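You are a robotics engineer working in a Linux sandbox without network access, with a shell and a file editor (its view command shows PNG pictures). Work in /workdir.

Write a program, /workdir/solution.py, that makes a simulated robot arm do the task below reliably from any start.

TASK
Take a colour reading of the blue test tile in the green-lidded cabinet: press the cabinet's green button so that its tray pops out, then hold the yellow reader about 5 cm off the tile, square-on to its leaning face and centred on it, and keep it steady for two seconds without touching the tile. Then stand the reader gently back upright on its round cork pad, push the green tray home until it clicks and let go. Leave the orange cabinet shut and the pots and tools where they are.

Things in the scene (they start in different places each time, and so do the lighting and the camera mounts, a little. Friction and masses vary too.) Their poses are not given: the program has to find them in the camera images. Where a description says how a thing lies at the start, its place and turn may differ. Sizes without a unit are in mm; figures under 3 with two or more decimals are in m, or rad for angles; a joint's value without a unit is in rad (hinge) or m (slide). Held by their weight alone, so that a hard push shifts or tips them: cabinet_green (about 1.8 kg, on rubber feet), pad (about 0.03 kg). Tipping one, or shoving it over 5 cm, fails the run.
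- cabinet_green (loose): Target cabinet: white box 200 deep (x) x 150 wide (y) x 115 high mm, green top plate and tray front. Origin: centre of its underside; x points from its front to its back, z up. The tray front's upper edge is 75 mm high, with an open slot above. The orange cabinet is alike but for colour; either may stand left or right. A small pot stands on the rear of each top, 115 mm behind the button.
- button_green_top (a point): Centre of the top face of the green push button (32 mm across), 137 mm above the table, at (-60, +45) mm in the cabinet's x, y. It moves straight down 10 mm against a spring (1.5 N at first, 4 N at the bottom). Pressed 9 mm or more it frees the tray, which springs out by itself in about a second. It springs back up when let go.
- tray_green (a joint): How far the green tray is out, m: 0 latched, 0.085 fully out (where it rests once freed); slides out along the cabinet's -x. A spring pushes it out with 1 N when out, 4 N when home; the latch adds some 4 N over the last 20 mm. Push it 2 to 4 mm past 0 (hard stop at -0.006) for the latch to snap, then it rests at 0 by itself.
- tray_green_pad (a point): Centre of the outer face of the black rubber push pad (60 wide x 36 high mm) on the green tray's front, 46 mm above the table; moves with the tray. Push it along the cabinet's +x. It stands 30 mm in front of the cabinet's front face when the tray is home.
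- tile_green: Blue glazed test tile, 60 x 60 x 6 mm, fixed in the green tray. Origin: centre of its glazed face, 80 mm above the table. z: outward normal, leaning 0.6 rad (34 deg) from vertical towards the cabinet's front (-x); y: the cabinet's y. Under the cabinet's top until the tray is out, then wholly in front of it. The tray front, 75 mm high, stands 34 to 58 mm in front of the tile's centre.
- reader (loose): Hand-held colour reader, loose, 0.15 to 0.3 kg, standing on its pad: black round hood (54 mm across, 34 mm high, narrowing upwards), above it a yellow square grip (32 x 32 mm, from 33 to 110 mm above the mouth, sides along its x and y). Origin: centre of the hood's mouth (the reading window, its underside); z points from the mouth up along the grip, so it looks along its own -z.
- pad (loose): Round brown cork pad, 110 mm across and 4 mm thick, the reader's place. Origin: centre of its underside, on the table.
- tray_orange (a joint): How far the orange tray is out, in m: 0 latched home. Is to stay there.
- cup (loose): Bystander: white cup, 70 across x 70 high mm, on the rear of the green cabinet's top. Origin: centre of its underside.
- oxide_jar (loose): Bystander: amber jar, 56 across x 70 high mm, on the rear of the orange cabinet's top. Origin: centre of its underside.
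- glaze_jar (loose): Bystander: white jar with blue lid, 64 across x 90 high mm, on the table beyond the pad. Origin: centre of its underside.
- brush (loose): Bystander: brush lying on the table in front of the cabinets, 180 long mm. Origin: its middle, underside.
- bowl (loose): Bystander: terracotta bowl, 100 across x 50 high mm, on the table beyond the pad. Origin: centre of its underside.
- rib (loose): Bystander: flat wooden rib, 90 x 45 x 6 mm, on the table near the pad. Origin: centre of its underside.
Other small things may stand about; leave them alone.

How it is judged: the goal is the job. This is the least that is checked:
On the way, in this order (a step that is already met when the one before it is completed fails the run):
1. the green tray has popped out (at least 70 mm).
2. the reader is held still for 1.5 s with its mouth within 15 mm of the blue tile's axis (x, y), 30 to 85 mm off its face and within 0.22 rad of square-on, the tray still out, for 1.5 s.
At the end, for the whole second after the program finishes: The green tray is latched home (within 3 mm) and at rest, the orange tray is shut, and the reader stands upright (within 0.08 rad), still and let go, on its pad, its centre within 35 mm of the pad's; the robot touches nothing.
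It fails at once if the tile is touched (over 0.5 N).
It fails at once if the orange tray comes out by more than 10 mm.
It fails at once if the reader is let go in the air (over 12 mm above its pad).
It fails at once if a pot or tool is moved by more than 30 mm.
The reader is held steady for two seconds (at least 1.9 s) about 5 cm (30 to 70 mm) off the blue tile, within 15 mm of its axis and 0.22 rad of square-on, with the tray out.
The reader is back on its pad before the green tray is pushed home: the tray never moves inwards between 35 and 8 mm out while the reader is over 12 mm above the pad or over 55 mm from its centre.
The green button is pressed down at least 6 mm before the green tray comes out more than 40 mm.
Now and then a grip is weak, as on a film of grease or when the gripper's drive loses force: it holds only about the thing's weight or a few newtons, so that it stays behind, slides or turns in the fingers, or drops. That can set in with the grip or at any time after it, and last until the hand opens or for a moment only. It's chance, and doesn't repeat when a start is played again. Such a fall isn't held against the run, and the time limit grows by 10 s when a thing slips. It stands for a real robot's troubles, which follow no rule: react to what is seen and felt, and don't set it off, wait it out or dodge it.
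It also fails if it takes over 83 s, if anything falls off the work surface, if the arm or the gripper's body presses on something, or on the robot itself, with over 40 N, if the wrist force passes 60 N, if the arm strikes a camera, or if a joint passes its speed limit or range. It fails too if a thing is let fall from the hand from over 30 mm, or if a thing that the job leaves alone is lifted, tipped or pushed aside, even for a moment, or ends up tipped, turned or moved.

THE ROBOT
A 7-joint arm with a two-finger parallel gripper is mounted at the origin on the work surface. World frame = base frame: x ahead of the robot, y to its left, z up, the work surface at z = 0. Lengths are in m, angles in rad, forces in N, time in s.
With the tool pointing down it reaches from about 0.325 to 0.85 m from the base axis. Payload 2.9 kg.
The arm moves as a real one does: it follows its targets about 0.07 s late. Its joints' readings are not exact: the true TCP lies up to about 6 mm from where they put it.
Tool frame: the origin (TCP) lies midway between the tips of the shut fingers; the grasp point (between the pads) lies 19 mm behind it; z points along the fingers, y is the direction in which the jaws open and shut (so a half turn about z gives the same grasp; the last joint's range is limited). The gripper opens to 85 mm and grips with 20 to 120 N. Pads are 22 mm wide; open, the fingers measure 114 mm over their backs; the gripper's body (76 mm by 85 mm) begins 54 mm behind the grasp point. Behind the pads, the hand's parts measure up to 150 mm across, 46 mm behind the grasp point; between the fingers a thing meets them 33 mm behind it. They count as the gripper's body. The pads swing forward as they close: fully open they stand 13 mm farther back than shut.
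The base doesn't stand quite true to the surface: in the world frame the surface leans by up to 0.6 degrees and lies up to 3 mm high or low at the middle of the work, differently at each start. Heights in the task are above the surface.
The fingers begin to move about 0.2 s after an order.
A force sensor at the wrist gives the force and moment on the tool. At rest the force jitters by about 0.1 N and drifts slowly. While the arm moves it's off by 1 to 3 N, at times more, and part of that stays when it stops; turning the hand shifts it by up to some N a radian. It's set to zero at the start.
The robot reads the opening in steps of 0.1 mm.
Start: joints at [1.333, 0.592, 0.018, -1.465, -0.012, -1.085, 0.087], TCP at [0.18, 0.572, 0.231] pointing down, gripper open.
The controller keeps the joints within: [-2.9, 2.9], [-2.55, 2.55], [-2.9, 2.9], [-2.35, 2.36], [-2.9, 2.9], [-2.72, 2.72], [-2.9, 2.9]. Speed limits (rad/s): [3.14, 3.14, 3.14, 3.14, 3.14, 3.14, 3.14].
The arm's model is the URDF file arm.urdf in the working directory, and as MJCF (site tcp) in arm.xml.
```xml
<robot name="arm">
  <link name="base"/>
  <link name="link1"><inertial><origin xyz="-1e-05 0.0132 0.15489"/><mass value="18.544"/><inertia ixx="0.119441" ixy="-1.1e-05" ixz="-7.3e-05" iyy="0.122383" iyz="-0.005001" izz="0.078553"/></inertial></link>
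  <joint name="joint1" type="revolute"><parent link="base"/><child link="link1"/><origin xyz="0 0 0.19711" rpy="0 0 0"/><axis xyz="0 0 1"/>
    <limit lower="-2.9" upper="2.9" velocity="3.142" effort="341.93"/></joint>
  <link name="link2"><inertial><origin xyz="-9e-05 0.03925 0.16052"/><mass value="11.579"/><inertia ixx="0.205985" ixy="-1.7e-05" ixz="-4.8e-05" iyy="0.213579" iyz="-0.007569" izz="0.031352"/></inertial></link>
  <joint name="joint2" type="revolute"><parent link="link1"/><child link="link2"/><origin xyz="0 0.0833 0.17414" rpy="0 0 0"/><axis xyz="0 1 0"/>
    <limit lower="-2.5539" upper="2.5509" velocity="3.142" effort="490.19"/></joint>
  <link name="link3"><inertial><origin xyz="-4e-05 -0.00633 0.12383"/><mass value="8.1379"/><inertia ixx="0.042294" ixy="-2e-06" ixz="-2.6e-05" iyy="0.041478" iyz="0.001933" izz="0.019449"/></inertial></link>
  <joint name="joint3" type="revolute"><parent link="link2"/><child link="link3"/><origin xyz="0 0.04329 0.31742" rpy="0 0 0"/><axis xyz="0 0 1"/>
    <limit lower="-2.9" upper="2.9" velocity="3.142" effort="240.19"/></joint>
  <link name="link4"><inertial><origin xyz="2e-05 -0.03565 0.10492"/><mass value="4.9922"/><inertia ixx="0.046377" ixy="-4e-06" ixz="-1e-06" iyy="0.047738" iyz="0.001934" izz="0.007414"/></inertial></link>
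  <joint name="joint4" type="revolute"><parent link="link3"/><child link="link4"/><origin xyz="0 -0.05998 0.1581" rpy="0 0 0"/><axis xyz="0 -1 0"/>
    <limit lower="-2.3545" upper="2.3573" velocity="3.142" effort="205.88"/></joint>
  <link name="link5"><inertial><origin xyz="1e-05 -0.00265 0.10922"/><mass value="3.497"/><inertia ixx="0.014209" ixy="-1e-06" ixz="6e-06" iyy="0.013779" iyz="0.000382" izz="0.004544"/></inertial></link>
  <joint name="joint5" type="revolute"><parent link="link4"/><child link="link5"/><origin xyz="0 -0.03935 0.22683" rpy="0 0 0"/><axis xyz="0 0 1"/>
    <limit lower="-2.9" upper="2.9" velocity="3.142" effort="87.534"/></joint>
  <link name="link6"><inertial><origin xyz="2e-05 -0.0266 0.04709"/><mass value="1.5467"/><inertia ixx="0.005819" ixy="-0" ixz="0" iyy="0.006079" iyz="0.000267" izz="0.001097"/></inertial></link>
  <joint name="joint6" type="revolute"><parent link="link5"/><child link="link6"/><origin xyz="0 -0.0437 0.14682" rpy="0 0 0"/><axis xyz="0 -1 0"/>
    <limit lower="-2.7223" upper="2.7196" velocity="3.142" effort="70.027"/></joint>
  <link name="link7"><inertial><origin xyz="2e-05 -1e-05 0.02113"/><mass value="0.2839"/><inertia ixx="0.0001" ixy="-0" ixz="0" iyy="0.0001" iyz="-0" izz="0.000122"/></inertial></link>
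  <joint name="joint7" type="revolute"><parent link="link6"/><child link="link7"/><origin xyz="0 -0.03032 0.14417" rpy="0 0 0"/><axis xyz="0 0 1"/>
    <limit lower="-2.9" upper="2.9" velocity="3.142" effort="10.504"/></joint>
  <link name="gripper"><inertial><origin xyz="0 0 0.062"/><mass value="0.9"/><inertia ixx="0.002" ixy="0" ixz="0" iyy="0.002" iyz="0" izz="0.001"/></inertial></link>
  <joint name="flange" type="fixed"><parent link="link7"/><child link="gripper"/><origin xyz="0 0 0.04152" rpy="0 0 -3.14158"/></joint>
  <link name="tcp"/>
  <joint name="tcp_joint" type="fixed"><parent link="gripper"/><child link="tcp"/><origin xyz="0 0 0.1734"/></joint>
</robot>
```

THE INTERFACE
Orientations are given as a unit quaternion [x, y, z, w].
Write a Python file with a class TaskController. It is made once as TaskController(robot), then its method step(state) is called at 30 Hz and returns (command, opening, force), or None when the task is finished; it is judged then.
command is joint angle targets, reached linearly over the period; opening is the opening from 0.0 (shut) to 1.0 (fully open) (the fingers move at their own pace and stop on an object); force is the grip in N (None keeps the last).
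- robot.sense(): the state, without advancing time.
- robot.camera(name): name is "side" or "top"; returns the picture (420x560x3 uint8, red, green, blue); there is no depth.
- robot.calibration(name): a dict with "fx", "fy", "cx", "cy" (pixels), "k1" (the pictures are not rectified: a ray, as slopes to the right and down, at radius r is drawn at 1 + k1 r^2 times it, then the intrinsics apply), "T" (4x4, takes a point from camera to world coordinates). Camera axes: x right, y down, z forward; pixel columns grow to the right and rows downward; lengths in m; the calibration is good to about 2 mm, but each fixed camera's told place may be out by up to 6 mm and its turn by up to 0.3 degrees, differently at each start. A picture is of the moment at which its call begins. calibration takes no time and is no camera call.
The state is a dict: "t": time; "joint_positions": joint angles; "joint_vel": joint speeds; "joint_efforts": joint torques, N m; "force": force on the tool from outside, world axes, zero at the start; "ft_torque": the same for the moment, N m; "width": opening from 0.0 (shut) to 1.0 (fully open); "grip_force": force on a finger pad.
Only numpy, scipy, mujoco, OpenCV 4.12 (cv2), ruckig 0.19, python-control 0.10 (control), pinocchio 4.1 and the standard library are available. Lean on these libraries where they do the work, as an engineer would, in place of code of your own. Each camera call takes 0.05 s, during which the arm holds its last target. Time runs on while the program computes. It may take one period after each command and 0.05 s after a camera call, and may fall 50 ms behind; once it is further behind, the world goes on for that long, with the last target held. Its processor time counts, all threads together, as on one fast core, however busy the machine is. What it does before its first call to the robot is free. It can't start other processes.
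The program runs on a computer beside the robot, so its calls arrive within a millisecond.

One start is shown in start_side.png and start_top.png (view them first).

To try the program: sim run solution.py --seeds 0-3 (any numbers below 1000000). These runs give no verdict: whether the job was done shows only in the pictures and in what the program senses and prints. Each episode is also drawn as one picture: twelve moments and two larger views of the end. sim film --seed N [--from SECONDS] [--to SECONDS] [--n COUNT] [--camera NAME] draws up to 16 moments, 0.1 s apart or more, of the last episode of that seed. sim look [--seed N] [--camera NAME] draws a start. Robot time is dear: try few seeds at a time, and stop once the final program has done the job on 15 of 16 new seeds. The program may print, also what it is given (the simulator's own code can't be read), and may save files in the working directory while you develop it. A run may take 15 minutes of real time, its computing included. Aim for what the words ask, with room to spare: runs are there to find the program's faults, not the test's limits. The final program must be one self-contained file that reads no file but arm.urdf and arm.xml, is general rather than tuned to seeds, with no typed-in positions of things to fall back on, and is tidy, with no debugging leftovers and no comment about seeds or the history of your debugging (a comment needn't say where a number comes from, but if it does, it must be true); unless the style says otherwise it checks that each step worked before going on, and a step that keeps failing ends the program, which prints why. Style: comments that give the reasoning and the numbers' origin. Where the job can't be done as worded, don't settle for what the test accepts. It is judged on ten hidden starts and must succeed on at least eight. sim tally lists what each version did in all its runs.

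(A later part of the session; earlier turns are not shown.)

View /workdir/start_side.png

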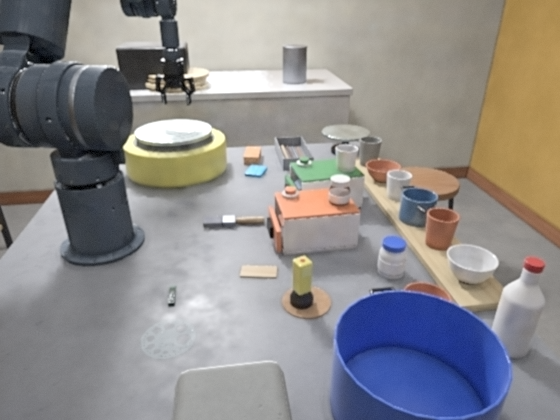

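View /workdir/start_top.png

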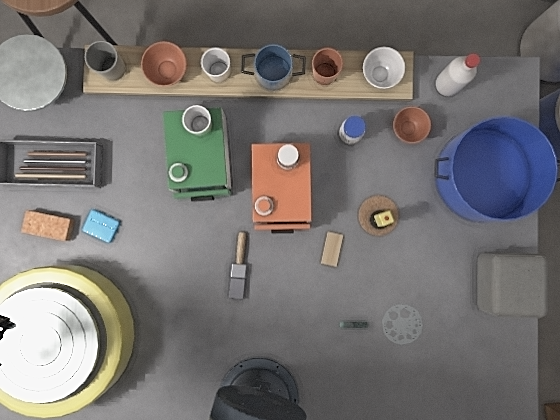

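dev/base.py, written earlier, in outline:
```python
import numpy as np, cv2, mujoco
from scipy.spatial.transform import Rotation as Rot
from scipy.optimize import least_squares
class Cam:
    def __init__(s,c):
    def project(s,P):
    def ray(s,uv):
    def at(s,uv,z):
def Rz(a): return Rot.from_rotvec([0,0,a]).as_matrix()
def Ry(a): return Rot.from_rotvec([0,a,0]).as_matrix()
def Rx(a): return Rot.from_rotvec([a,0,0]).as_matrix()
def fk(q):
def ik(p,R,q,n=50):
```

```bash
cd /workdir; python3 -c "import matplotlib; print(matplotlib.__version__)"; cat > dev/pl.py <<'E'
import sys; sys.path.insert(0,'dev')
from base import *; import pickle
np.set_printoptions(precision=2,suppress=True,linewidth=200)
for f in ('dev/p_41542.pkl','dev/p_41003.pkl'):
    D=pickle.load(open(f,'rb')); o,a,b,r=D['info']; print(f)
    for t0,t1,k in((4.3,6.4,2),(12,14.6,3),(15.4,18,4),(26,27.6,2),(33,39.6,4)):
        for st,q,w in [l for l in D['log'] if t0<l[0]['t']<t1][::k]:
            p=fk(st['joint_positions'])[0]; pc=fk(q)[0]
            print('%.2f'%st['t'],(p-np.r_[o,0])@Rz(a)*1e3,(pc-p)@Rz(a)*1e3,st['force']@Rz(a),st['ft_torque']@Rz(a),round(st['width'],3),round(st['grip_force'],1))
        print()
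E
python3 dev/pl.py
```

```text
3.11.2
dev/p_41542.pkl
4.33 [-57.21  46.02 157.58] [-2.79 -1.02 -7.78] [ 0.49 -0.52 -0.05] [-0.03 -0.02 -0.  ] 0.0 0.0
4.40 [-57.66  45.56 156.28] [-2.34 -0.56 -7.68] [-0.01 -0.72 -0.14] [-0.05  0.01 -0.01] 0.0 0.0
4.47 [-57.79  45.44 154.49] [-2.21 -0.44 -7.09] [ 0.59 -0.18 -0.05] [-0.03 -0.02 -0.01] 0.0 0.0
4.53 [-58.26  44.95 151.57] [-1.74  0.05 -5.37] [ 0.63 -0.23 -0.38] [-0.04 -0.   -0.02] 0.0 0.0
4.60 [-58.68  44.46 148.85] [-1.32  0.54 -3.85] [ 0.62 -0.34 -0.19] [-0.02 -0.01  0.  ] 0.0 0.0
4.67 [-58.96  44.2  146.55] [-1.04  0.8  -2.75] [ 0.41 -0.87 -0.48] [-0.02  0.01 -0.01] 0.0 0.0
4.73 [-59.19  44.16 144.77] [-0.81  0.84 -2.17] [ 0.8  -0.86 -0.  ] [-0.04 -0.02 -0.02] 0.0 0.0
4.80 [-59.73  44.78 143.39] [-0.27  0.22 -1.99] [ 0.27 -0.42 -0.31] [-0.    0.01 -0.  ] 0.0 0.0
4.87 [-59.89  44.98 142.17] [-0.11  0.02 -1.97] [ 0.48 -0.64 -0.07] [-0.03 -0.   -0.  ] 0.0 0.0
4.93 [-59.86  44.93 140.98] [-0.14  0.07 -1.98] [ 0.64 -0.18 -0.11] [-0.03 -0.01 -0.01] 0.0 0.0
5.00 [-59.9   44.98 139.75] [-0.1   0.02 -1.95] [ 0.51 -0.59 -0.21] [-0.03 -0.   -0.  ] 0.0 0.0
5.07 [-59.9   44.94 138.51] [-0.1   0.06 -1.91] [ 0.49 -0.62  0.77] [ 0.    0.01 -0.  ] 0.0 0.7
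5.13 [-59.91  44.96 137.46] [-0.09  0.04 -2.06] [-0.51 -0.89  1.96] [-0.05  0.15 -0.  ] 0.0 1.1
5.20 [-59.91  44.99 136.29] [-0.09  0.01 -2.09] [-0.4  -1.1   2.36] [-0.06  0.18 -0.01] 0.0 1.3
5.27 [-59.92  44.98 135.05] [-0.08  0.02 -2.05] [-0.19 -1.07  2.94] [-0.06  0.2  -0.  ] 0.0 1.4
5.33 [-59.92  44.98 133.81] [-0.08  0.02 -2.01] [-0.42 -0.71  2.55] [-0.07  0.19  0.  ] 0.0 1.4
5.40 [-59.95  44.96 132.47] [-0.05  0.04 -1.87] [-0.33 -0.31  1.41] [-0.03  0.13 -0.01] 0.0 0.9
5.47 [-59.95  44.92 131.03] [-0.05  0.08 -1.63] [ 0.39 -0.55  0.02] [-0.02 -0.02 -0.01] 0.0 0.0
5.53 [-59.94  44.92 129.94] [-0.06  0.08 -1.74] [-0.35 -0.73  3.32] [-0.03  0.21 -0.  ] 0.0 1.7
5.60 [-59.97  44.93 128.94] [-0.03  0.07 -1.94] [-0.67 -0.97  3.64] [-0.1   0.23 -0.01] 0.0 1.8
5.67 [-59.88  45.03 128.25] [-0.12 -0.03 -1.25] [-3.78 -1.69 13.63] [-0.32  0.98 -0.  ] 0.0 6.7
5.73 [-59.89  45.06 128.17] [-0.11 -0.06 -1.17] [-3.72 -2.2  17.45] [-0.37  0.95 -0.01] 0.0 8.7
5.80 [-59.91  45.01 128.21] [-0.09 -0.01 -1.21] [-4.39 -1.55 15.05] [-0.23  1.04 -0.  ] 0.0 7.5
5.87 [-59.92  45.05 128.15] [-0.09 -0.05 -1.15] [-4.17 -1.84 16.97] [-0.31  1.04 -0.  ] 0.0 8.5
5.93 [-59.88  45.02 128.19] [-0.12 -0.02 -1.12] [-4.2  -1.56 16.26] [-0.27  1.05  0.01] 0.0 8.2
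6.10 [-59.9   45.03 128.18] [-0.1  -0.03  0.47] [-4.1  -1.68 16.13] [-0.3   1.01 -0.01] 0.0 8.1
6.17 [-59.91  45.03 128.19] [-0.09 -0.04  5.46] [-4.44 -1.62 16.41] [-0.27  1.06 -0.  ] 0.0 8.3
6.23 [-59.91  45.03 128.19] [-0.09 -0.03 14.49] [-4.16 -1.78 16.22] [-0.29  1.02 -0.01] 0.0 8.2
6.30 [-60.32  44.63 128.68] [ 0.32  0.37 26.66] [4.46 3.45 2.49] [ 0.65 -0.64 -0.01] 0.0 1.8
6.37 [-63.53  41.08 133.75] [ 3.53  3.92 36.75] [ 0.81 -0.44 -0.83] [ 0.21 -0.21 -0.  ] 0.0 1.0

12.07 [ -89.8  -592.11   77.68] [0.1  0.05 0.29] [ 0.7  -0.47 -0.44] [ 0.07 -0.51  0.  ] 0.9 0.0
12.17 [ -89.84 -592.08   77.63] [0.14 0.01 0.34] [ 0.46 -0.37 -0.58] [ 0.08 -0.52  0.  ] 0.9 0.0
12.27 [ -89.81 -592.09   77.67] [0.1  0.03 0.3 ] [ 0.43 -0.55 -0.58] [ 0.06 -0.51  0.01] 0.859 0.0
12.37 [ -89.84 -592.08   77.64] [0.14 0.02 0.33] [ 0.55 -0.27 -0.48] [ 0.06 -0.52 -0.  ] 0.694 0.0
12.47 [ -89.81 -592.36   77.84] [0.1  0.29 0.13] [ 0.36 -1.1   0.45] [-0.14 -0.42  0.11] 0.518 0.5
12.57 [ -89.91 -592.22   78.11] [ 0.2   0.16 -0.14] [-0.39  0.5   4.39] [-0.05  0.17 -0.09] 0.374 57.3
12.67 [ -90.01 -592.26   78.11] [ 0.31  0.2  -0.14] [0.85 1.29 7.51] [ 0.17  0.29 -0.2 ] 0.374 58.3
12.77 [ -89.98 -592.2    78.09] [ 0.27  0.14 -0.12] [0.88 0.91 7.5 ] [ 0.03  0.3  -0.13] 0.374 58.2
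12.87 [ -89.96 -592.22   78.11] [ 0.25  0.15 -0.14] [0.77 0.8  6.93] [ 0.03  0.26 -0.11] 0.374 58.1
12.97 [ -89.96 -592.23   78.11] [ 0.25  0.17 -0.14] [0.8  0.89 6.72] [ 0.1   0.23 -0.15] 0.374 58.0
13.07 [ -89.95 -592.21   78.09] [ 0.24  0.15 -0.12] [0.81 0.73 6.42] [ 0.01  0.22 -0.12] 0.374 58.1
13.27 [ -89.97 -592.22   78.11] [0.26 0.16 0.09] [0.66 0.83 6.3 ] [ 0.06  0.22 -0.12] 0.374 58.1
13.37 [ -89.97 -592.21   78.1 ] [0.26 0.15 2.57] [0.58 0.71 6.35] [ 0.02  0.23 -0.11] 0.374 58.1
13.47 [ -89.95 -592.22   78.1 ] [0.24 0.16 7.8 ] [0.62 0.86 6.25] [ 0.05  0.22 -0.13] 0.374 58.1
13.57 [ -89.2  -592.01   78.59] [-0.51 -0.06 13.41] [ 0.15  0.21 -4.24] [ 0.18 -0.87 -0.03] 0.374 57.8
13.67 [ -89.61 -592.15   86.28] [-0.1   0.08 10.16] [ 0.26 -0.28 -2.53] [ 0.12 -0.75 -0.  ] 0.374 57.9
13.77 [ -89.65 -592.6    94.35] [-0.06  0.53  3.59] [ 0.11 -0.55 -1.73] [ 0.11 -0.74  0.01] 0.374 57.9
13.87 [ -89.11 -592.55   97.75] [-0.6   0.49  0.22] [ 0.25 -0.27 -1.91] [ 0.13 -0.77 -0.  ] 0.374 57.9
13.97 [ -89.87 -592.51   97.74] [0.17 0.45 0.23] [-0.36 -0.36 -2.77] [ 0.13 -0.77 -0.  ] 0.374 57.9
14.07 [ -89.81 -592.45   98.15] [ 0.1   0.39 -0.18] [ 0.3  -0.12 -2.35] [ 0.12 -0.8   0.01] 0.374 57.9
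14.27 [ -90.17 -592.43   98.29] [0.47 0.37 0.44] [ 0.1  -0.42 -2.5 ] [ 0.12 -0.78  0.  ] 0.374 57.9
14.37 [ -90.82 -592.38   98.56] [1.11 0.31 9.08] [ 0.44 -0.45 -3.  ] [ 0.11 -0.85  0.01] 0.374 57.9
14.47 [ -93.92 -591.79  104.35] [ 4.21 -0.27 25.1 ] [ 0.44 -0.17 -4.98] [ 0.17 -0.93 -0.03] 0.374 57.9
14.57 [ -95.42 -592.21  125.92] [ 5.72  0.15 35.38] [ 0.3  -0.9  -4.26] [ 0.14 -0.88 -0.  ] 0.374 57.9

15.47 [ -89.27 -592.49  249.83] [-0.49  0.63 -1.87] [ 0.46 -0.55 -2.74] [ 0.12 -0.81  0.  ] 0.374 57.9
15.60 [ -89.61 -592.27  248.71] [-1.34  5.28 -0.75] [ 0.51 -1.29 -2.72] [ 0.06 -0.79  0.03] 0.374 57.9
15.73 [ -93.1  -588.03  247.24] [-1.76 16.98  0.69] [ 1.15 -2.   -1.49] [-0.07 -0.71  0.1 ] 0.374 57.9
15.87 [ -99.16 -566.81  243.6 ] [-3.14 26.1   4.28] [ 1.3  -0.46 -3.64] [ 0.04 -0.85  0.04] 0.374 57.9
16.00 [-106.73 -532.86  245.2 ] [-6.65 37.35  2.59] [ 0.63 -1.82 -1.86] [-0.03 -0.77  0.07] 0.374 57.9
16.13 [-118.18 -484.11  246.06] [-9.52 46.93  1.63] [ 1.31 -1.4  -3.5 ] [-0.01 -0.69  0.05] 0.374 57.9
16.27 [-132.72 -422.99  247.  ] [-11.66  53.83   0.56] [ 1.42 -1.86 -3.02] [-0.   -0.62  0.03] 0.374 57.9
16.40 [-149.44 -353.25  248.02] [-12.88  57.21  -0.58] [-0.63 -2.05 -1.84] [ 0.01 -0.5   0.  ] 0.374 57.9
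16.53 [-167.21 -279.65  248.88] [-13.05  56.75  -1.57] [-0.18  0.55 -1.81] [ 0.05 -0.39 -0.01] 0.374 57.9
16.67 [-184.78 -207.33  249.41] [-12.15  52.45  -2.24] [ 0.03  0.54 -1.48] [ 0.07 -0.26 -0.01] 0.374 57.9
16.80 [-203.45 -140.52  248.53] [-7.79 43.97 -1.46] [ 1.93  1.75 -1.53] [ 0.17 -0.32 -0.03] 0.374 57.9
16.93 [-220.95  -88.61  249.27] [-1.37 37.27 -2.28] [ 1.39 -0.66 -1.92] [ 0.05 -0.12 -0.01] 0.374 57.8
17.07 [-230.4   -46.53  249.72] [ 0.63 25.52 -2.78] [ 0.38 -0.39 -2.06] [ 0.1  -0.03 -0.  ] 0.374 57.9
17.20 [-236.98  -20.58  248.32] [ 3.31 15.51 -1.41] [ 0.44  0.13 -2.77] [ 0.08  0.02 -0.01] 0.374 57.8
17.33 [-239.03   -7.67  247.9 ] [ 4.16  7.46 -1.01] [-0.02 -0.18 -2.75] [ 0.02  0.05 -0.01] 0.374 57.8
17.47 [-236.84   -2.58  247.79] [ 1.92  2.58 -0.89] [ 0.58 -0.6  -2.55] [0.   0.01 0.  ] 0.374 57.8
17.60 [-235.7    -1.93  247.27] [ 0.78  1.93 -0.38] [ 0.3  -0.79 -3.  ] [-0.03  0.02 -0.01] 0.374 57.8
17.73 [-234.92   -1.29  247.08] [-0.    1.29 -0.21] [ 0.23 -0.59 -2.79] [-0.03  0.01 -0.  ] 0.374 57.8
17.97 [-235.12   -0.14  246.78] [ 0.2   0.14 -2.37] [ 0.22 -0.61 -2.26] [-0.05  0.04 -0.01] 0.374 57.8

26.03 [ -89.6  -592.13   88.36] [-0.1   0.07 -1.5 ] [ 0.43 -0.6  -2.16] [ 0.11 -0.78  0.01] 0.374 57.9
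26.10 [ -89.17 -592.     88.02] [-0.54 -0.07 -2.05] [ 0.53 -0.35 -2.13] [ 0.14 -0.79 -0.01] 0.374 57.9
26.17 [ -88.89 -592.18   87.75] [-0.82  0.12 -2.67] [ 0.39 -0.54 -2.55] [ 0.11 -0.79 -0.  ] 0.374 57.9
26.23 [ -88.52 -592.21   87.48] [-1.19  0.15 -3.29] [ 0.33 -0.63 -2.58] [ 0.11 -0.79 -0.01] 0.374 57.9
26.30 [ -88.1  -592.15   87.17] [-1.6   0.09 -3.86] [ 0.43 -0.26 -2.93] [ 0.13 -0.8  -0.01] 0.374 57.9
26.37 [ -87.82 -592.34   86.65] [-1.89  0.28 -4.24] [ 0.59 -0.98 -2.15] [ 0.11 -0.77  0.01] 0.374 57.9
26.43 [ -88.27 -592.17   85.08] [-1.44  0.11 -3.56] [ 0.33 -0.97 -2.65] [ 0.12 -0.77  0.01] 0.374 57.9
26.50 [ -88.72 -591.98   83.29] [-0.99 -0.08 -2.65] [ 0.19 -0.36 -2.55] [ 0.13 -0.79  0.  ] 0.374 57.9
26.57 [ -89.11 -591.98   81.73] [-0.59 -0.08 -1.98] [ 0.35 -0.68 -2.81] [ 0.12 -0.79  0.01] 0.374 58.0
26.63 [ -89.39 -591.87   80.38] [-0.31 -0.19 -1.52] [ 0.05 -0.31 -2.97] [ 0.12 -0.8   0.01] 0.374 58.0
26.70 [ -89.43 -591.81   79.31] [-0.28 -0.25 -1.34] [ 0.18 -0.25 -2.9 ] [ 0.12 -0.79  0.  ] 0.374 58.0
26.77 [ -89.45 -591.84   78.39] [-0.26 -0.22 -1.31] [ 0.37 -0.73 -2.93] [ 0.11 -0.79  0.02] 0.374 58.0
26.83 [ -89.62 -592.26   78.15] [-0.08  0.19 -1.07] [0.73 1.18 3.5 ] [ 0.31 -0.17 -0.2 ] 0.374 58.6
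26.90 [ -89.9  -592.8    78.11] [ 0.19  0.73 -1.03] [ 2.06  2.33 10.09] [ 0.43  0.33 -0.32] 0.374 59.1
26.97 [ -89.83 -592.77   78.1 ] [ 0.12  0.7  -1.02] [1.24 1.76 7.28] [ 0.3   0.17 -0.25] 0.374 58.9
27.03 [ -89.88 -592.79   78.1 ] [ 0.17  0.73 -1.02] [1.67 2.04 8.54] [ 0.37  0.24 -0.27] 0.374 59.0
27.10 [ -89.87 -592.78   78.1 ] [ 0.17  0.71 -1.02] [1.78 2.2  8.48] [ 0.37  0.24 -0.27] 0.374 59.0
27.27 [ -89.86 -592.78   78.11] [ 0.15  0.72 -1.03] [1.62 2.15 8.24] [ 0.36  0.23 -0.28] 0.374 59.0
27.33 [ -89.85 -592.76   78.11] [ 0.14  0.7  -1.03] [1.64 2.13 8.19] [ 0.35  0.24 -0.26] 0.374 59.0
27.40 [ -89.87 -592.78   78.11] [ 0.16  0.72 -1.03] [1.75 2.09 8.24] [ 0.37  0.24 -0.27] 0.374 59.0
27.47 [ -90.03 -592.85   77.44] [ 0.32  0.78 -0.36] [ 0.57 -0.5  -0.62] [ 0.06 -0.56  0.01] 0.472 0.0
27.53 [ -90.15 -592.86   77.59] [ 0.44  0.79 -0.51] [ 0.61 -0.48 -0.08] [ 0.06 -0.52  0.02] 0.588 0.0

33.03 [-249.66   -0.88   45.14] [2.32 0.88 0.86] [-0.02 -0.51  0.14] [-0.02  0.01 -0.01] 0.0 0.0
33.17 [-246.11    0.08   45.57] [ 4.11 -0.08  0.43] [1.1  0.06 0.14] [-0.01 -0.02 -0.01] 0.0 0.0
33.30 [-242.08    1.18   46.09] [ 5.41 -1.17 -0.09] [ 0.96 -0.35  0.12] [-0.04 -0.02 -0.  ] 0.0 0.0
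33.43 [-238.03    2.75   46.5 ] [ 6.69 -2.75 -0.5 ] [ 0.16 -0.22  0.42] [ 0.01  0.04 -0.  ] 0.0 0.0
33.57 [-231.21    2.09   47.14] [ 5.21 -2.09 -1.14] [ 0.64 -0.55 -0.05] [-0.03  0.03 -0.01] 0.0 0.0
33.70 [-225.22    1.78   47.66] [ 4.55 -1.78 -1.66] [-0.93  0.35 -1.33] [0.09 0.41 0.02] 0.0 0.8
33.83 [-219.2     1.61   48.02] [ 3.87 -1.6  -2.01] [-0.71 -0.05 -0.13] [0.07 0.42 0.01] 0.0 0.9
33.97 [-213.8     1.24   46.95] [ 3.8  -1.24 -0.95] [-1.5   0.15  1.78] [0.14 0.41 0.01] 0.0 0.9
34.10 [-208.75    0.79   46.17] [ 4.08 -0.78 -0.17] [-1.51  0.59  1.96] [0.21 0.44 0.03] 0.0 1.0
34.23 [-203.5     0.74   45.98] [ 4.17 -0.74  0.02] [-1.72  0.74  1.46] [0.28 0.5  0.04] 0.0 1.1
34.37 [-198.27    0.76   45.91] [ 4.27 -0.75  0.09] [-1.63  1.16  1.23] [0.37 0.55 0.06] 0.0 1.2
34.50 [-193.02    0.77   45.84] [ 4.35 -0.77  0.16] [-2.04  1.97  0.73] [0.49 0.62 0.08] 0.0 1.3
34.63 [-187.75    0.79   45.77] [ 4.41 -0.78  0.23] [-2.54  2.49 -0.26] [0.57 0.7  0.11] 0.0 1.4
34.77 [-182.48    0.69   45.73] [ 4.48 -0.69  0.27] [-2.37  2.61 -0.73] [0.57 0.76 0.12] 0.0 1.5
34.90 [-177.21    0.61   45.68] [ 4.53 -0.6   0.32] [-3.22  2.45 -1.23] [0.54 0.83 0.1 ] 0.0 1.6
35.03 [-171.91    0.6    45.67] [ 2.74 -0.59  0.33] [-2.52  2.51 -2.27] [0.55 0.88 0.12] 0.0 1.6
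35.17 [-169.76   -0.28   45.4 ] [2.26 0.28 0.6 ] [-2.84  2.25  1.05] [0.57 0.76 0.13] 0.0 1.6
35.30 [-168.82   -1.42   44.99] [2.99 1.42 1.01] [-3.22  1.93  2.11] [0.51 0.73 0.1 ] 0.0 1.6
35.43 [-167.13   -1.82   44.75] [2.96 1.83 1.25] [-2.89 -1.23  0.74] [-0.11  0.81 -0.02] 0.0 1.7
35.57 [-164.38   -1.52   44.89] [1.87 1.52 1.11] [-3.79 -4.29 -1.3 ] [-0.72  1.11 -0.14] 0.0 2.3
35.70 [-162.38   -0.08   45.05] [1.54 0.09 0.95] [-4.15 -1.26 -3.69] [-0.2   1.21 -0.03] 0.0 2.3
35.83 [-160.77   -0.14   45.36] [1.6  0.14 0.64] [-4.68 -0.63 -4.63] [-0.1   1.34 -0.02] 0.0 2.4
35.97 [-158.99   -0.12   45.64] [1.49 0.12 0.36] [-4.66 -0.96 -4.56] [-0.11  1.37 -0.02] -0.0 2.5
36.10 [-157.3   -0.1   45.7] [1.47 0.1  0.3 ] [-4.76 -0.99 -4.43] [-0.11  1.43 -0.01] -0.0 2.6
36.23 [-155.69   -0.1    45.68] [1.52 0.1  0.32] [-4.99 -0.77 -4.7 ] [-0.1   1.46 -0.01] -0.0 2.8
36.37 [-154.06   -0.08   45.68] [1.56 0.08 0.32] [-5.34 -0.92 -4.59] [-0.08  1.52 -0.01] -0.0 2.9
36.50 [-152.44   -0.09   45.66] [1.61 0.09 0.34] [-5.49 -0.6  -4.4 ] [-0.07  1.56 -0.01] -0.0 3.0
36.63 [-150.81   -0.09   45.64] [1.64 0.09 0.36] [-5.8  -0.5  -4.14] [-0.06  1.57 -0.  ] -0.0 3.0
36.77 [-148.96    0.06   45.68] [ 1.45 -0.06  0.32] [-4.9  -0.47 -4.84] [-0.02  1.41  0.  ] -0.0 2.6
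36.90 [-147.35    0.06   45.66] [ 1.51 -0.06  0.34] [-4.63 -0.24 -4.65] [0.01 1.43 0.02] -0.0 2.6
37.03 [-145.69    0.05   45.65] [ 1.52 -0.04  0.35] [-4.59 -0.46 -4.94] [0.   1.42 0.  ] -0.0 2.7
37.17 [-144.03    0.04   45.64] [ 1.52 -0.04  0.36] [-4.84 -0.4  -4.6 ] [-0.    1.43  0.  ] -0.0 2.7
37.30 [-142.39    0.03   45.63] [ 1.55 -0.03  0.37] [-4.72 -0.63 -4.61] [0.   1.44 0.01] -0.0 2.7
37.43 [-140.74   -0.     45.62] [1.57 0.   0.39] [-4.64 -0.54 -4.42] [-0.    1.44  0.01] -0.0 2.7
37.57 [-139.08   -0.     45.59] [1.57 0.   0.41] [-4.73 -0.57 -4.68] [0.   1.42 0.  ] -0.0 2.7
37.70 [-137.44   -0.03   45.57] [1.61 0.03 0.43] [-4.88 -0.63 -4.4 ] [0.   1.44 0.01] -0.0 2.7
37.83 [-135.78   -0.06   45.56] [1.61 0.06 0.44] [-5.01 -0.32 -4.17] [0.01 1.44 0.  ] -0.0 2.7
37.97 [-134.13   -0.06   45.56] [1.63 0.06 0.44] [-5.02 -0.32 -4.39] [ 0.    1.45 -0.  ] -0.0 2.7
38.10 [-132.49   -0.09   45.54] [1.65 0.09 0.46] [-4.95 -0.4  -3.96] [ 0.01  1.45 -0.  ] -0.0 2.7
38.23 [-130.82   -0.11   45.52] [1.65 0.12 0.48] [-4.76 -0.71 -4.11] [-0.    1.44 -0.01] -0.0 2.7
38.37 [-129.19   -0.11   45.51] [1.68 0.11 0.49] [-4.67 -0.53 -3.91] [ 0.    1.43 -0.  ] -0.0 2.8
38.50 [-127.52   -0.13   45.5 ] [1.69 0.13 0.5 ] [-4.91 -0.38 -4.08] [-0.01  1.45  0.  ] -0.0 2.8
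38.63 [-125.88   -0.13   45.49] [1.71 0.13 0.51] [-5.26 -0.2  -4.38] [0.01 1.44 0.01] -0.0 2.8
38.77 [-124.2    -0.14   45.49] [1.7  0.14 0.51] [-4.83 -0.28 -4.05] [0.   1.45 0.01] -0.0 2.8
38.90 [-122.57   -0.17   45.47] [1.73 0.17 0.53] [-4.96 -0.43 -3.88] [0.01 1.45 0.02] -0.0 2.8
39.03 [-120.91   -0.2    45.45] [0.91 0.2  0.55] [-4.99 -0.23 -4.07] [0.02 1.46 0.01] -0.0 2.8
39.17 [-120.21   -0.18   45.44] [0.21 0.18 0.56] [-4.64 -0.05 -3.73] [-0.03  1.29 -0.  ] -0.0 2.4
39.30 [-120.22   -0.18   45.45] [0.19 0.18 0.55] [-4.64 -0.11 -3.7 ] [-0.04  1.31 -0.  ] -0.0 2.4
39.53 [-120.38   -0.24   45.42] [-1.75  0.24  0.58] [-3.6   0.63 -3.22] [0.14 1.09 0.04] -0.0 2.0

dev/p_41003.pkl
4.32 [-56.51  44.78 159.36] [-3.49  0.22 -8.36] [-0.06  0.38  0.2 ] [0.02 0.02 0.01] 0.0 0.0
4.38 [-56.43  44.35 158.09] [-3.57  0.65 -8.29] [-0.2   0.34  0.77] [-0.01  0.    0.  ] 0.0 0.0
4.45 [-57.97  44.39 154.8 ] [-2.04  0.61 -6.2 ] [-0.58 -0.02  0.02] [0.01 0.03 0.  ] 0.0 0.0
4.52 [-59.1   44.42 151.75] [-0.9   0.58 -4.35] [-0.16  0.11 -0.12] [ 0.01  0.02 -0.01] 0.0 0.0
4.58 [-59.61  44.33 149.28] [-0.39  0.67 -3.08] [-0.23 -0.07  0.12] [-0.    0.01 -0.01] 0.0 0.0
4.65 [-59.84  44.38 147.37] [-0.16  0.62 -2.37] [-0.24 -0.24  0.12] [-0.    0.01 -0.  ] 0.0 0.0
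4.72 [-59.89  44.4  145.91] [-0.11  0.6  -2.11] [-0.3   0.15 -0.07] [-0.    0.01  0.  ] 0.0 0.0
4.78 [-59.93  44.36 144.63] [-0.07  0.64 -2.03] [-0.32  0.15 -0.02] [0.   0.01 0.02] 0.0 0.0
4.85 [-59.94  44.39 143.4 ] [-0.06  0.61 -2.  ] [-0.04  0.19  0.26] [-0.   -0.    0.01] 0.0 0.0
4.92 [-59.99  44.39 142.16] [-0.01  0.61 -1.96] [-0.37  0.16  0.05] [-0.01  0.01 -0.01] 0.0 0.0
4.98 [-60.01  44.36 140.93] [ 0.01  0.64 -1.93] [-0.64 -0.32  0.35] [-0.    0.01 -0.01] 0.0 0.0
5.05 [-60.03  44.39 139.68] [ 0.03  0.61 -1.88] [-0.57  0.15  0.14] [-0.    0.01 -0.01] 0.0 0.0
5.12 [-60.07  44.36 138.42] [ 0.07  0.64 -1.82] [-0.26  0.16  0.3 ] [-0.01  0.01  0.  ] 0.0 0.0
5.18 [-60.07  44.38 137.18] [ 0.07  0.62 -1.78] [-0.3   0.3   0.48] [-0.01 -0.01 -0.  ] 0.0 0.0
5.25 [-60.07  44.39 135.98] [ 0.07  0.61 -1.78] [-0.33  0.5  -0.16] [-0.   -0.01  0.01] 0.0 0.0
5.32 [-60.08  44.37 134.75] [ 0.08  0.63 -1.75] [-0.41  0.29  0.43] [-0.  0. -0.] 0.0 0.0
5.38 [-60.07  44.37 133.56] [ 0.07  0.63 -1.76] [-0.46  0.13  0.06] [-0.01 -0.    0.02] 0.0 0.0
5.45 [-60.08  44.38 132.44] [ 0.08  0.62 -1.84] [-1.01  0.33  2.4 ] [ 0.06  0.15 -0.01] 0.0 1.1
5.52 [-60.06  44.39 131.41] [ 0.06  0.61 -2.01] [-1.23  0.44  3.01] [ 0.08  0.22 -0.01] -0.0 1.3
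5.58 [-60.09  44.39 130.16] [ 0.09  0.61 -1.96] [-1.25  0.67  2.98] [ 0.1   0.23 -0.  ] -0.0 1.4
5.65 [-60.11  44.39 128.96] [ 0.11  0.61 -1.96] [-1.53  0.61  3.  ] [ 0.09  0.26 -0.  ] -0.0 1.6
5.72 [-60.13  44.39 127.68] [ 0.13  0.61 -1.88] [-1.64  0.64  2.55] [0.09 0.24 0.  ] -0.0 1.3
5.78 [-60.15  44.39 126.32] [ 0.15  0.61 -1.72] [-1.    0.26  1.12] [ 0.02  0.16 -0.  ] 0.0 0.6
5.85 [-60.09  44.42 124.96] [ 0.08  0.58 -1.56] [-0.97  0.38  2.97] [ 0.07  0.13 -0.01] -0.0 1.6
5.92 [-60.09  44.38 124.04] [ 0.09  0.62 -1.84] [-1.82  0.73  3.5 ] [0.09 0.28 0.  ] -0.0 1.7
5.98 [-60.12  44.38 122.86] [ 0.12  0.62 -1.86] [-2.23  0.63  3.96] [ 0.13  0.29 -0.01] -0.0 2.0
6.05 [-60.09  44.38 122.56] [ 0.09  0.62 -1.56] [-5.08  2.58 15.78] [ 0.53  1.   -0.  ] 0.0 7.7
6.12 [-60.09  44.4  122.35] [ 0.09  0.6  -1.35] [-6.67  3.83 24.15] [0.76 1.36 0.01] 0.0 12.1
6.18 [-60.09  44.38 122.44] [ 0.09  0.62 -1.44] [-6.31  3.16 20.99] [0.64 1.27 0.01] 0.0 10.4
6.25 [-60.08  44.38 122.42] [ 0.08  0.62 -1.42] [-6.46  3.82 21.69] [0.76 1.29 0.01] 0.0 10.8
6.32 [-60.1  44.4 122.4] [ 0.1   0.6  -1.32] [-6.62  3.33 22.1 ] [0.66 1.29 0.01] 0.0 11.1

12.02 [-223.22 -281.32   77.48] [ 0.31 -0.1   0.49] [-0.15  0.07 -0.13] [-0.46 -0.23 -0.01] 0.9 0.0
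12.12 [-223.37 -281.92   77.76] [0.45 0.49 0.21] [-0.35  0.08  0.31] [-0.45 -0.21  0.  ] 0.9 0.0
12.22 [-223.57 -281.83   77.52] [0.65 0.41 0.45] [-0.29  0.27  0.02] [-0.44 -0.22  0.  ] 0.9 0.0
12.32 [-223.43 -281.91   77.69] [0.51 0.48 0.28] [-0.34  0.22  0.3 ] [-0.44 -0.22 -0.  ] 0.9 0.0
12.52 [-222.95 -281.31   77.67] [ 0.04 -0.12  0.3 ] [-0.43  0.54  0.74] [-0.44 -0.23 -0.01] 0.9 0.0
12.62 [-222.91 -281.14   77.59] [-0.   -0.28  0.38] [-0.37  0.38  0.44] [-0.44 -0.22 -0.01] 0.9 0.0
12.72 [-222.89 -281.19   77.64] [-0.03 -0.23  0.33] [-0.55  0.35  0.62] [-0.45 -0.22 -0.01] 0.75 0.0
12.82 [-222.91 -281.14   77.6 ] [-0.01 -0.28  0.37] [-0.44  0.48  0.36] [-0.45 -0.22 -0.01] 0.577 0.0
12.92 [-223.02 -281.09   77.81] [ 0.1  -0.33  0.16] [ 1.13 -0.56  7.76] [0.17 0.32 0.02] 0.397 27.3
13.02 [-223.08 -281.25   78.03] [ 0.16 -0.17 -0.07] [ 0.2  -0.32  8.47] [ 0.17  0.18 -0.02] 0.387 59.3
13.12 [-223.04 -281.25   78.04] [ 0.12 -0.17 -0.07] [-0.3  -0.2   6.74] [0.01 0.25 0.03] 0.387 59.2
13.22 [-223.03 -281.28   78.04] [ 0.12 -0.15 -0.07] [-0.22 -0.26  6.28] [0.   0.19 0.01] 0.387 59.2
13.32 [-223.02 -281.27   78.04] [ 0.1  -0.16 -0.07] [-0.5  -0.08  6.  ] [-0.03  0.22  0.02] 0.387 59.2
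13.42 [-223.04 -281.29   78.04] [ 0.12 -0.13 -0.07] [-0.48 -0.13  5.91] [-0.03  0.21  0.02] 0.387 59.2
13.52 [-223.03 -281.29   78.05] [ 0.11 -0.13 -0.05] [-0.44  0.07  5.95] [-0.02  0.2   0.03] 0.387 59.2
13.72 [-223.04 -281.3    78.05] [ 0.12 -0.12  1.45] [-0.59 -0.13  5.83] [-0.03  0.2   0.02] 0.387 59.2
13.82 [-223.01 -281.27   78.05] [ 0.09 -0.16  5.89] [-0.44 -0.07  5.8 ] [-0.03  0.22  0.04] 0.387 59.2
13.92 [-223.01 -281.28   78.07] [ 0.09 -0.14 11.97] [-0.88  0.08  3.97] [-0.19  0.2   0.07] 0.387 59.2
14.02 [-222.56 -281.32   80.84] [-0.36 -0.11 14.43] [-0.35 -0.41 -4.07] [-0.8  -0.37  0.01] 0.387 59.2
14.12 [-223.16 -281.15   90.59] [ 0.24 -0.27  7.14] [-0.31  0.39 -1.71] [-0.62 -0.3  -0.  ] 0.387 59.2
14.22 [-222.64 -281.67   96.4 ] [-0.28  0.25  1.57] [-0.29  0.14 -1.6 ] [-0.65 -0.32  0.  ] 0.387 59.2
14.32 [-222.77 -281.5    97.57] [-0.15  0.08  0.4 ] [-0.49  0.37 -2.06] [-0.66 -0.32 -0.01] 0.387 59.2
14.42 [-223.2  -281.13   97.41] [ 0.28 -0.3   0.55] [-0.78  0.45 -2.86] [-0.68 -0.34  0.01] 0.387 59.2
14.52 [-223.18 -281.12   97.83] [ 0.26 -0.31  0.24] [-0.59  0.51 -2.32] [-0.67 -0.34 -0.01] 0.387 59.2

15.42 [-222.89 -282.12  251.37] [-0.03  0.69 -3.4 ] [-0.1   0.08 -0.11] [-0.59 -0.29  0.01] 0.387 59.1
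15.55 [-222.82 -281.18  250.29] [-0.09 -0.24 -2.32] [-0.44  0.39 -3.03] [-0.69 -0.35 -0.01] 0.387 59.2
15.68 [-222.68 -281.17  250.57] [-0.24 -0.26 -2.6 ] [-0.61  0.5  -2.98] [-0.68 -0.33  0.01] 0.387 59.2
15.92 [-222.69 -280.96  249.8 ] [-0.27  0.29 -1.84] [-0.46  0.52 -2.64] [-0.68 -0.32 -0.01] 0.387 59.2
16.05 [-222.84 -280.89  249.31] [-0.31  4.87 -1.36] [ 0.17 -0.58 -1.83] [-0.75 -0.41 -0.02] 0.385 59.1
16.18 [-225.35 -273.81  242.28] [1.74 8.68 5.62] [-1.23  0.6  -4.17] [-0.78 -0.37  0.  ] 0.387 59.2
16.32 [-225.92 -260.94  241.93] [ 1.54 13.81  5.91] [ 0.12 -0.19 -2.02] [-0.7  -0.33  0.02] 0.387 59.1
16.45 [-226.18 -241.47  243.12] [ 0.74 19.11  4.62] [-0.14 -0.05 -2.56] [-0.65 -0.35  0.02] 0.387 59.1
16.58 [-226.95 -215.02  244.07] [ 0.22 22.93  3.56] [-0.71 -0.31 -2.83] [-0.57 -0.32  0.02] 0.387 59.2
16.72 [-227.92 -183.44  245.13] [-0.25 25.19  2.37] [-0.55  0.23 -2.52] [-0.46 -0.3   0.01] 0.387 59.2
16.85 [-229.16 -148.81  246.19] [-0.51 25.63  1.18] [ 0.35 -0.06 -3.28] [-0.33 -0.26 -0.01] 0.387 59.3
16.98 [-230.64 -113.63  247.09] [-0.47 24.29  0.14] [-1.02  0.34 -1.12] [-0.23 -0.19 -0.01] 0.387 59.4
17.12 [-232.2   -80.36  247.79] [-0.2  21.29 -0.67] [-0.32  0.65 -2.61] [-0.12 -0.13 -0.  ] 0.387 59.4
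17.25 [-233.7   -51.28  248.23] [ 0.24 16.99 -1.21] [-0.7   0.65 -3.03] [-0.05 -0.06 -0.  ] 0.387 59.5
17.38 [-234.95  -28.19  248.43] [ 0.73 11.89 -1.48] [-0.9   0.41 -3.44] [ 0.01  0.01 -0.01] 0.387 59.5
17.52 [-235.86  -12.03  248.43] [ 1.17  6.62 -1.51] [-0.08  0.86 -2.57] [ 0.04  0.06 -0.  ] 0.387 59.6
17.65 [-235.55   -3.82  247.93] [ 0.66  3.07 -1.03] [-0.7   0.3  -2.54] [0.03 0.06 0.  ] 0.387 59.6
17.78 [-235.74   -0.75  247.12] [ 0.82  0.75 -0.22] [-0.32  0.77 -2.35] [0.03 0.1  0.01] 0.387 59.6
17.92 [-235.47   -0.88  246.76] [0.55 0.88 0.14] [-0.09  0.33 -2.38] [0.   0.08 0.01] 0.387 59.6

26.02 [-222.01 -281.08   89.99] [-0.91 -0.34 -0.03] [-0.57  0.46 -2.79] [-0.7  -0.32  0.01] 0.387 59.1
26.08 [-222.14 -281.15   90.15] [-0.78 -0.28 -0.18] [-0.3   0.25 -2.09] [-0.68 -0.31 -0.  ] 0.387 59.1
26.25 [-223.28 -281.6    89.92] [ 0.36  0.18 -0.84] [-0.43  0.29 -2.63] [-0.68 -0.31  0.02] 0.387 59.1
26.32 [-223.03 -281.81   89.94] [ 0.11  0.38 -1.75] [-0.08  0.31 -2.2 ] [-0.68 -0.33 -0.  ] 0.387 59.1
26.38 [-222.7  -281.93   89.55] [-0.21  0.51 -2.25] [-0.4   0.53 -2.51] [-0.67 -0.33 -0.01] 0.387 59.1
26.45 [-222.53 -282.33   89.3 ] [-0.39  0.91 -2.89] [-0.61  0.24 -2.51] [-0.7  -0.32 -0.  ] 0.387 59.1
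26.52 [-222.19 -282.63   89.11] [-0.73  1.2  -3.59] [-0.23  0.18 -2.04] [-0.67 -0.32  0.01] 0.387 59.1
26.58 [-222.16 -282.47   87.97] [-0.76  1.04 -3.33] [-0.22  0.41 -2.28] [-0.65 -0.34 -0.  ] 0.387 59.1
26.65 [-222.54 -282.17   86.18] [-0.38  0.74 -2.43] [-0.53  0.27 -2.15] [-0.69 -0.33  0.  ] 0.387 59.1
26.72 [-222.74 -282.08   84.71] [-0.18  0.66 -1.85] [-0.64  0.34 -2.26] [-0.7  -0.33 -0.  ] 0.387 59.1
26.78 [-222.79 -281.85   83.42] [-0.13  0.42 -1.45] [-0.24  0.17 -2.07] [-0.69 -0.35 -0.01] 0.387 59.1
26.85 [-223.28 -281.47   82.27] [ 0.37  0.04 -1.19] [-0.88  0.43 -2.13] [-0.68 -0.32  0.01] 0.387 59.2
26.92 [-223.46 -281.33   81.25] [ 0.54 -0.1  -1.06] [-0.62  0.45 -2.24] [-0.69 -0.31  0.01] 0.387 59.2
26.98 [-223.33 -281.38   80.46] [ 0.41 -0.04 -1.16] [-0.39  0.39 -2.23] [-0.69 -0.34  0.  ] 0.387 59.1
27.05 [-223.31 -281.42   79.61] [ 0.39 -0.01 -1.19] [-0.18  0.85 -2.12] [-0.65 -0.37 -0.02] 0.387 59.2
27.12 [-223.68 -281.83   78.73] [ 0.77  0.4  -1.21] [-0.59  0.04 -2.13] [-0.7  -0.33  0.01] 0.387 59.1
27.18 [-223.7  -281.7    78.13] [ 0.78  0.28 -1.05] [0.91 0.4  4.73] [ 0.   -0.23 -0.13] 0.387 59.5
27.25 [-223.64 -281.67   78.09] [ 0.73  0.24 -1.01] [0.88 0.29 6.97] [ 0.19 -0.04 -0.12] 0.387 59.6
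27.32 [-223.65 -281.66   78.07] [ 0.73  0.24 -0.99] [1.53 0.47 8.75] [ 0.42 -0.05 -0.19] 0.387 59.9
27.38 [-223.68 -281.67   78.07] [ 0.76  0.25 -0.99] [1.69 0.59 9.11] [ 0.45 -0.08 -0.21] 0.387 59.8
27.45 [-223.64 -281.65   78.05] [ 0.72  0.22 -0.97] [1.33 0.5  8.07] [ 0.35 -0.02 -0.15] 0.387 59.8

33.02 [-250.08   -0.75   45.72] [0.08 0.75 0.28] [-0.61  0.08  0.47] [-0.  0.  0.] 0.0 0.0
33.15 [-250.31   -0.76   45.62] [0.31 0.76 0.38] [-0.7   0.06  0.12] [-0.01  0.02 -0.01] 0.0 0.0
33.28 [-250.4    -0.24   45.6 ] [1.74 0.24 0.41] [-0.33  0.11  0.12] [ 0.01  0.02 -0.  ] 0.0 0.0
33.52 [-249.32   -0.17   45.62] [5.99 0.17 0.38] [-0.86  0.1   0.14] [-0.01  0.02 -0.  ] 0.0 0.0
33.65 [-246.86   -0.32   45.64] [8.86 0.32 0.37] [-0.66  0.23  0.11] [ 0.    0.04 -0.01] 0.0 0.0
33.78 [-238.74   -0.94   46.84] [ 6.07  0.94 -0.84] [-0.01 -0.    0.01] [-0.01  0.02  0.01] 0.0 0.0
33.92 [-231.1    -0.77   47.77] [ 3.76  0.77 -1.77] [-0.72 -0.14  0.56] [-0.01  0.03 -0.  ] 0.0 0.0
34.05 [-226.12   -0.63   46.81] [ 4.12  0.63 -0.8 ] [-0.53 -0.16  0.  ] [ 0.01  0.05 -0.  ] 0.0 0.0
34.18 [-221.31   -0.52   46.09] [ 4.65  0.52 -0.09] [-1.8   0.01  0.97] [-0.01  0.3   0.  ] 0.0 0.7
34.32 [-216.1    -0.5    45.95] [4.76 0.5  0.05] [-2.3  -0.65  0.65] [-0.07  0.38 -0.01] 0.0 0.8
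34.45 [-210.62   -0.47   45.92] [4.62 0.47 0.09] [-2.11 -0.8  -0.76] [-0.18  0.47 -0.02] 0.0 0.9
34.58 [-204.86    0.02   45.84] [ 4.2  -0.02  0.16] [-2.46 -1.74 -0.54] [-0.37  0.51 -0.05] 0.0 1.0
34.72 [-199.62    0.08   45.8 ] [ 4.28 -0.08  0.2 ] [-2.7  -1.78 -2.03] [-0.34  0.61 -0.06] 0.0 1.1
34.85 [-194.25    0.16   45.79] [ 4.25 -0.16  0.21] [-2.83 -1.34 -2.29] [-0.26  0.66 -0.04] 0.0 1.2
34.98 [-188.88    0.23   45.78] [ 4.21 -0.23  0.22] [-3.06 -1.19 -2.17] [-0.22  0.72 -0.04] 0.0 1.2
35.12 [-183.52    0.26   45.79] [ 4.19 -0.26  0.21] [-3.07 -0.91 -2.49] [-0.16  0.8  -0.02] 0.0 1.3
35.25 [-178.15    0.27   45.8 ] [ 4.15 -0.27  0.2 ] [-3.48 -0.86 -3.38] [-0.13  0.87 -0.02] 0.0 1.4
35.38 [-172.81    0.28   45.79] [ 3.23 -0.28  0.21] [-3.36 -0.1  -3.34] [-0.1   0.93 -0.02] 0.0 1.5
35.52 [-168.88    0.26   45.81] [ 0.96 -0.26  0.19] [-3.42 -0.37 -3.21] [-0.05  0.93 -0.01] -0.0 1.5
35.65 [-166.31    0.24   46.01] [ 0.06 -0.24 -0.01] [-3.74 -0.09 -3.32] [-0.    0.96 -0.01] -0.0 1.6
35.78 [-163.53    0.17   46.25] [-1.05 -0.17 -0.25] [-3.79  0.09 -3.08] [0.03 0.98 0.  ] -0.0 1.6
35.92 [-161.47    0.19   46.33] [-1.45 -0.19 -0.33] [-3.34 -0.02 -2.81] [-0.03  0.89 -0.  ] -0.0 1.5
36.05 [-161.2     0.26   46.19] [-0.06 -0.26 -0.19] [-3.84 -0.58 -0.99] [-0.14  0.87 -0.03] -0.0 1.6
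36.18 [-160.05    0.31   46.12] [ 0.47 -0.31 -0.12] [-4.02 -1.01 -0.13] [-0.24  0.85 -0.05] -0.0 1.6
36.32 [-158.69    0.27   46.07] [ 0.77 -0.27 -0.07] [-3.97 -0.84  0.14] [-0.18  0.84 -0.03] -0.0 1.7
36.45 [-157.18    0.24   46.02] [ 0.93 -0.24 -0.02] [-4.07 -0.81  0.83] [-0.16  0.83 -0.04] -0.0 1.7
36.58 [-155.99    0.22   45.94] [ 1.41 -0.22  0.06] [-5.11 -0.72  1.78] [-0.14  1.01 -0.03] -0.0 2.3
36.72 [-154.28    0.2    45.93] [ 1.36 -0.2   0.07] [-5.27 -0.62  1.85] [-0.11  1.07 -0.02] -0.0 2.4
36.85 [-152.66    0.17   45.9 ] [ 1.41 -0.17  0.1 ] [-5.52 -0.44  1.86] [-0.1   1.11 -0.02] -0.0 2.5
36.98 [-151.09    0.18   45.87] [ 1.51 -0.18  0.13] [-5.91 -0.5   2.42] [-0.1   1.15 -0.02] -0.0 2.7
37.12 [-149.53    0.16   45.84] [ 1.61 -0.16  0.16] [-6.06 -0.51  2.29] [-0.12  1.19 -0.02] -0.0 2.8
37.25 [-147.99    0.15   45.81] [ 1.74 -0.15  0.2 ] [-6.23 -0.45  2.69] [-0.12  1.23 -0.01] -0.0 2.9
37.38 [-146.42    0.16   45.77] [ 1.84 -0.16  0.23] [-6.17 -0.19  2.76] [-0.12  1.27 -0.02] -0.0 3.0
37.52 [-144.86    0.14   45.75] [ 1.94 -0.14  0.25] [-6.47 -0.53  3.15] [-0.13  1.3  -0.02] -0.0 3.1
37.65 [-143.34    0.15   45.71] [ 2.09 -0.15  0.3 ] [-6.9  -0.55  3.36] [-0.12  1.38 -0.03] -0.0 3.4
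37.78 [-141.24    0.14   45.76] [ 1.66 -0.14  0.24] [-5.02 -0.63  1.63] [-0.17  1.07 -0.04] -0.0 2.4
37.92 [-139.16    0.15   45.8 ] [ 1.24 -0.15  0.2 ] [-4.26 -0.62  0.47] [-0.18  0.93 -0.03] -0.0 1.9
38.05 [-136.82    0.22   45.97] [ 0.57 -0.22  0.03] [-3.13 -0.7  -1.17] [-0.21  0.86 -0.04] 0.0 1.6
38.18 [-136.16    0.19   45.83] [ 1.57 -0.19  0.17] [-4.48 -0.58  0.48] [-0.18  1.   -0.03] -0.0 2.1
38.32 [-134.35    0.17   45.85] [ 1.43 -0.17  0.15] [-4.62 -0.91 -0.15] [-0.18  1.02 -0.03] -0.0 2.1
38.45 [-132.64    0.19   45.85] [ 1.39 -0.19  0.15] [-4.52 -0.77 -0.41] [-0.18  1.05 -0.04] -0.0 2.1
38.58 [-130.95    0.2    45.84] [ 1.37 -0.2   0.16] [-4.68 -0.84 -0.96] [-0.2   1.08 -0.05] -0.0 2.2
38.72 [-130.03    0.16   45.71] [ 2.11 -0.16  0.29] [-7.46 -0.51  1.92] [-0.14  1.57 -0.02] -0.0 3.6
38.85 [-129.82    0.13   45.53] [ 3.57 -0.13  0.47] [-11.43  -0.43   6.71] [-0.07  2.21 -0.02] -0.0 5.7
38.98 [-129.67    0.13   45.37] [ 3.42 -0.13  0.63] [-14.8    0.17  11.2 ] [0.01 2.69 0.  ] -0.0 7.4
39.12 [-129.66    0.11   45.39] [ 3.41 -0.11  0.61] [-14.75   0.12  11.22] [0.   2.68 0.01] -0.0 7.3
39.35 [-129.65    0.12   45.38] [ 2.94 -0.12  0.62] [-14.7    0.11  11.13] [0.   2.68 0.02] -0.0 7.3
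39.48 [-129.81    0.16   45.42] [-1.1  -0.16  0.58] [-11.4   -0.01   9.24] [-0.06  2.07  0.  ] -0.0 5.6
```

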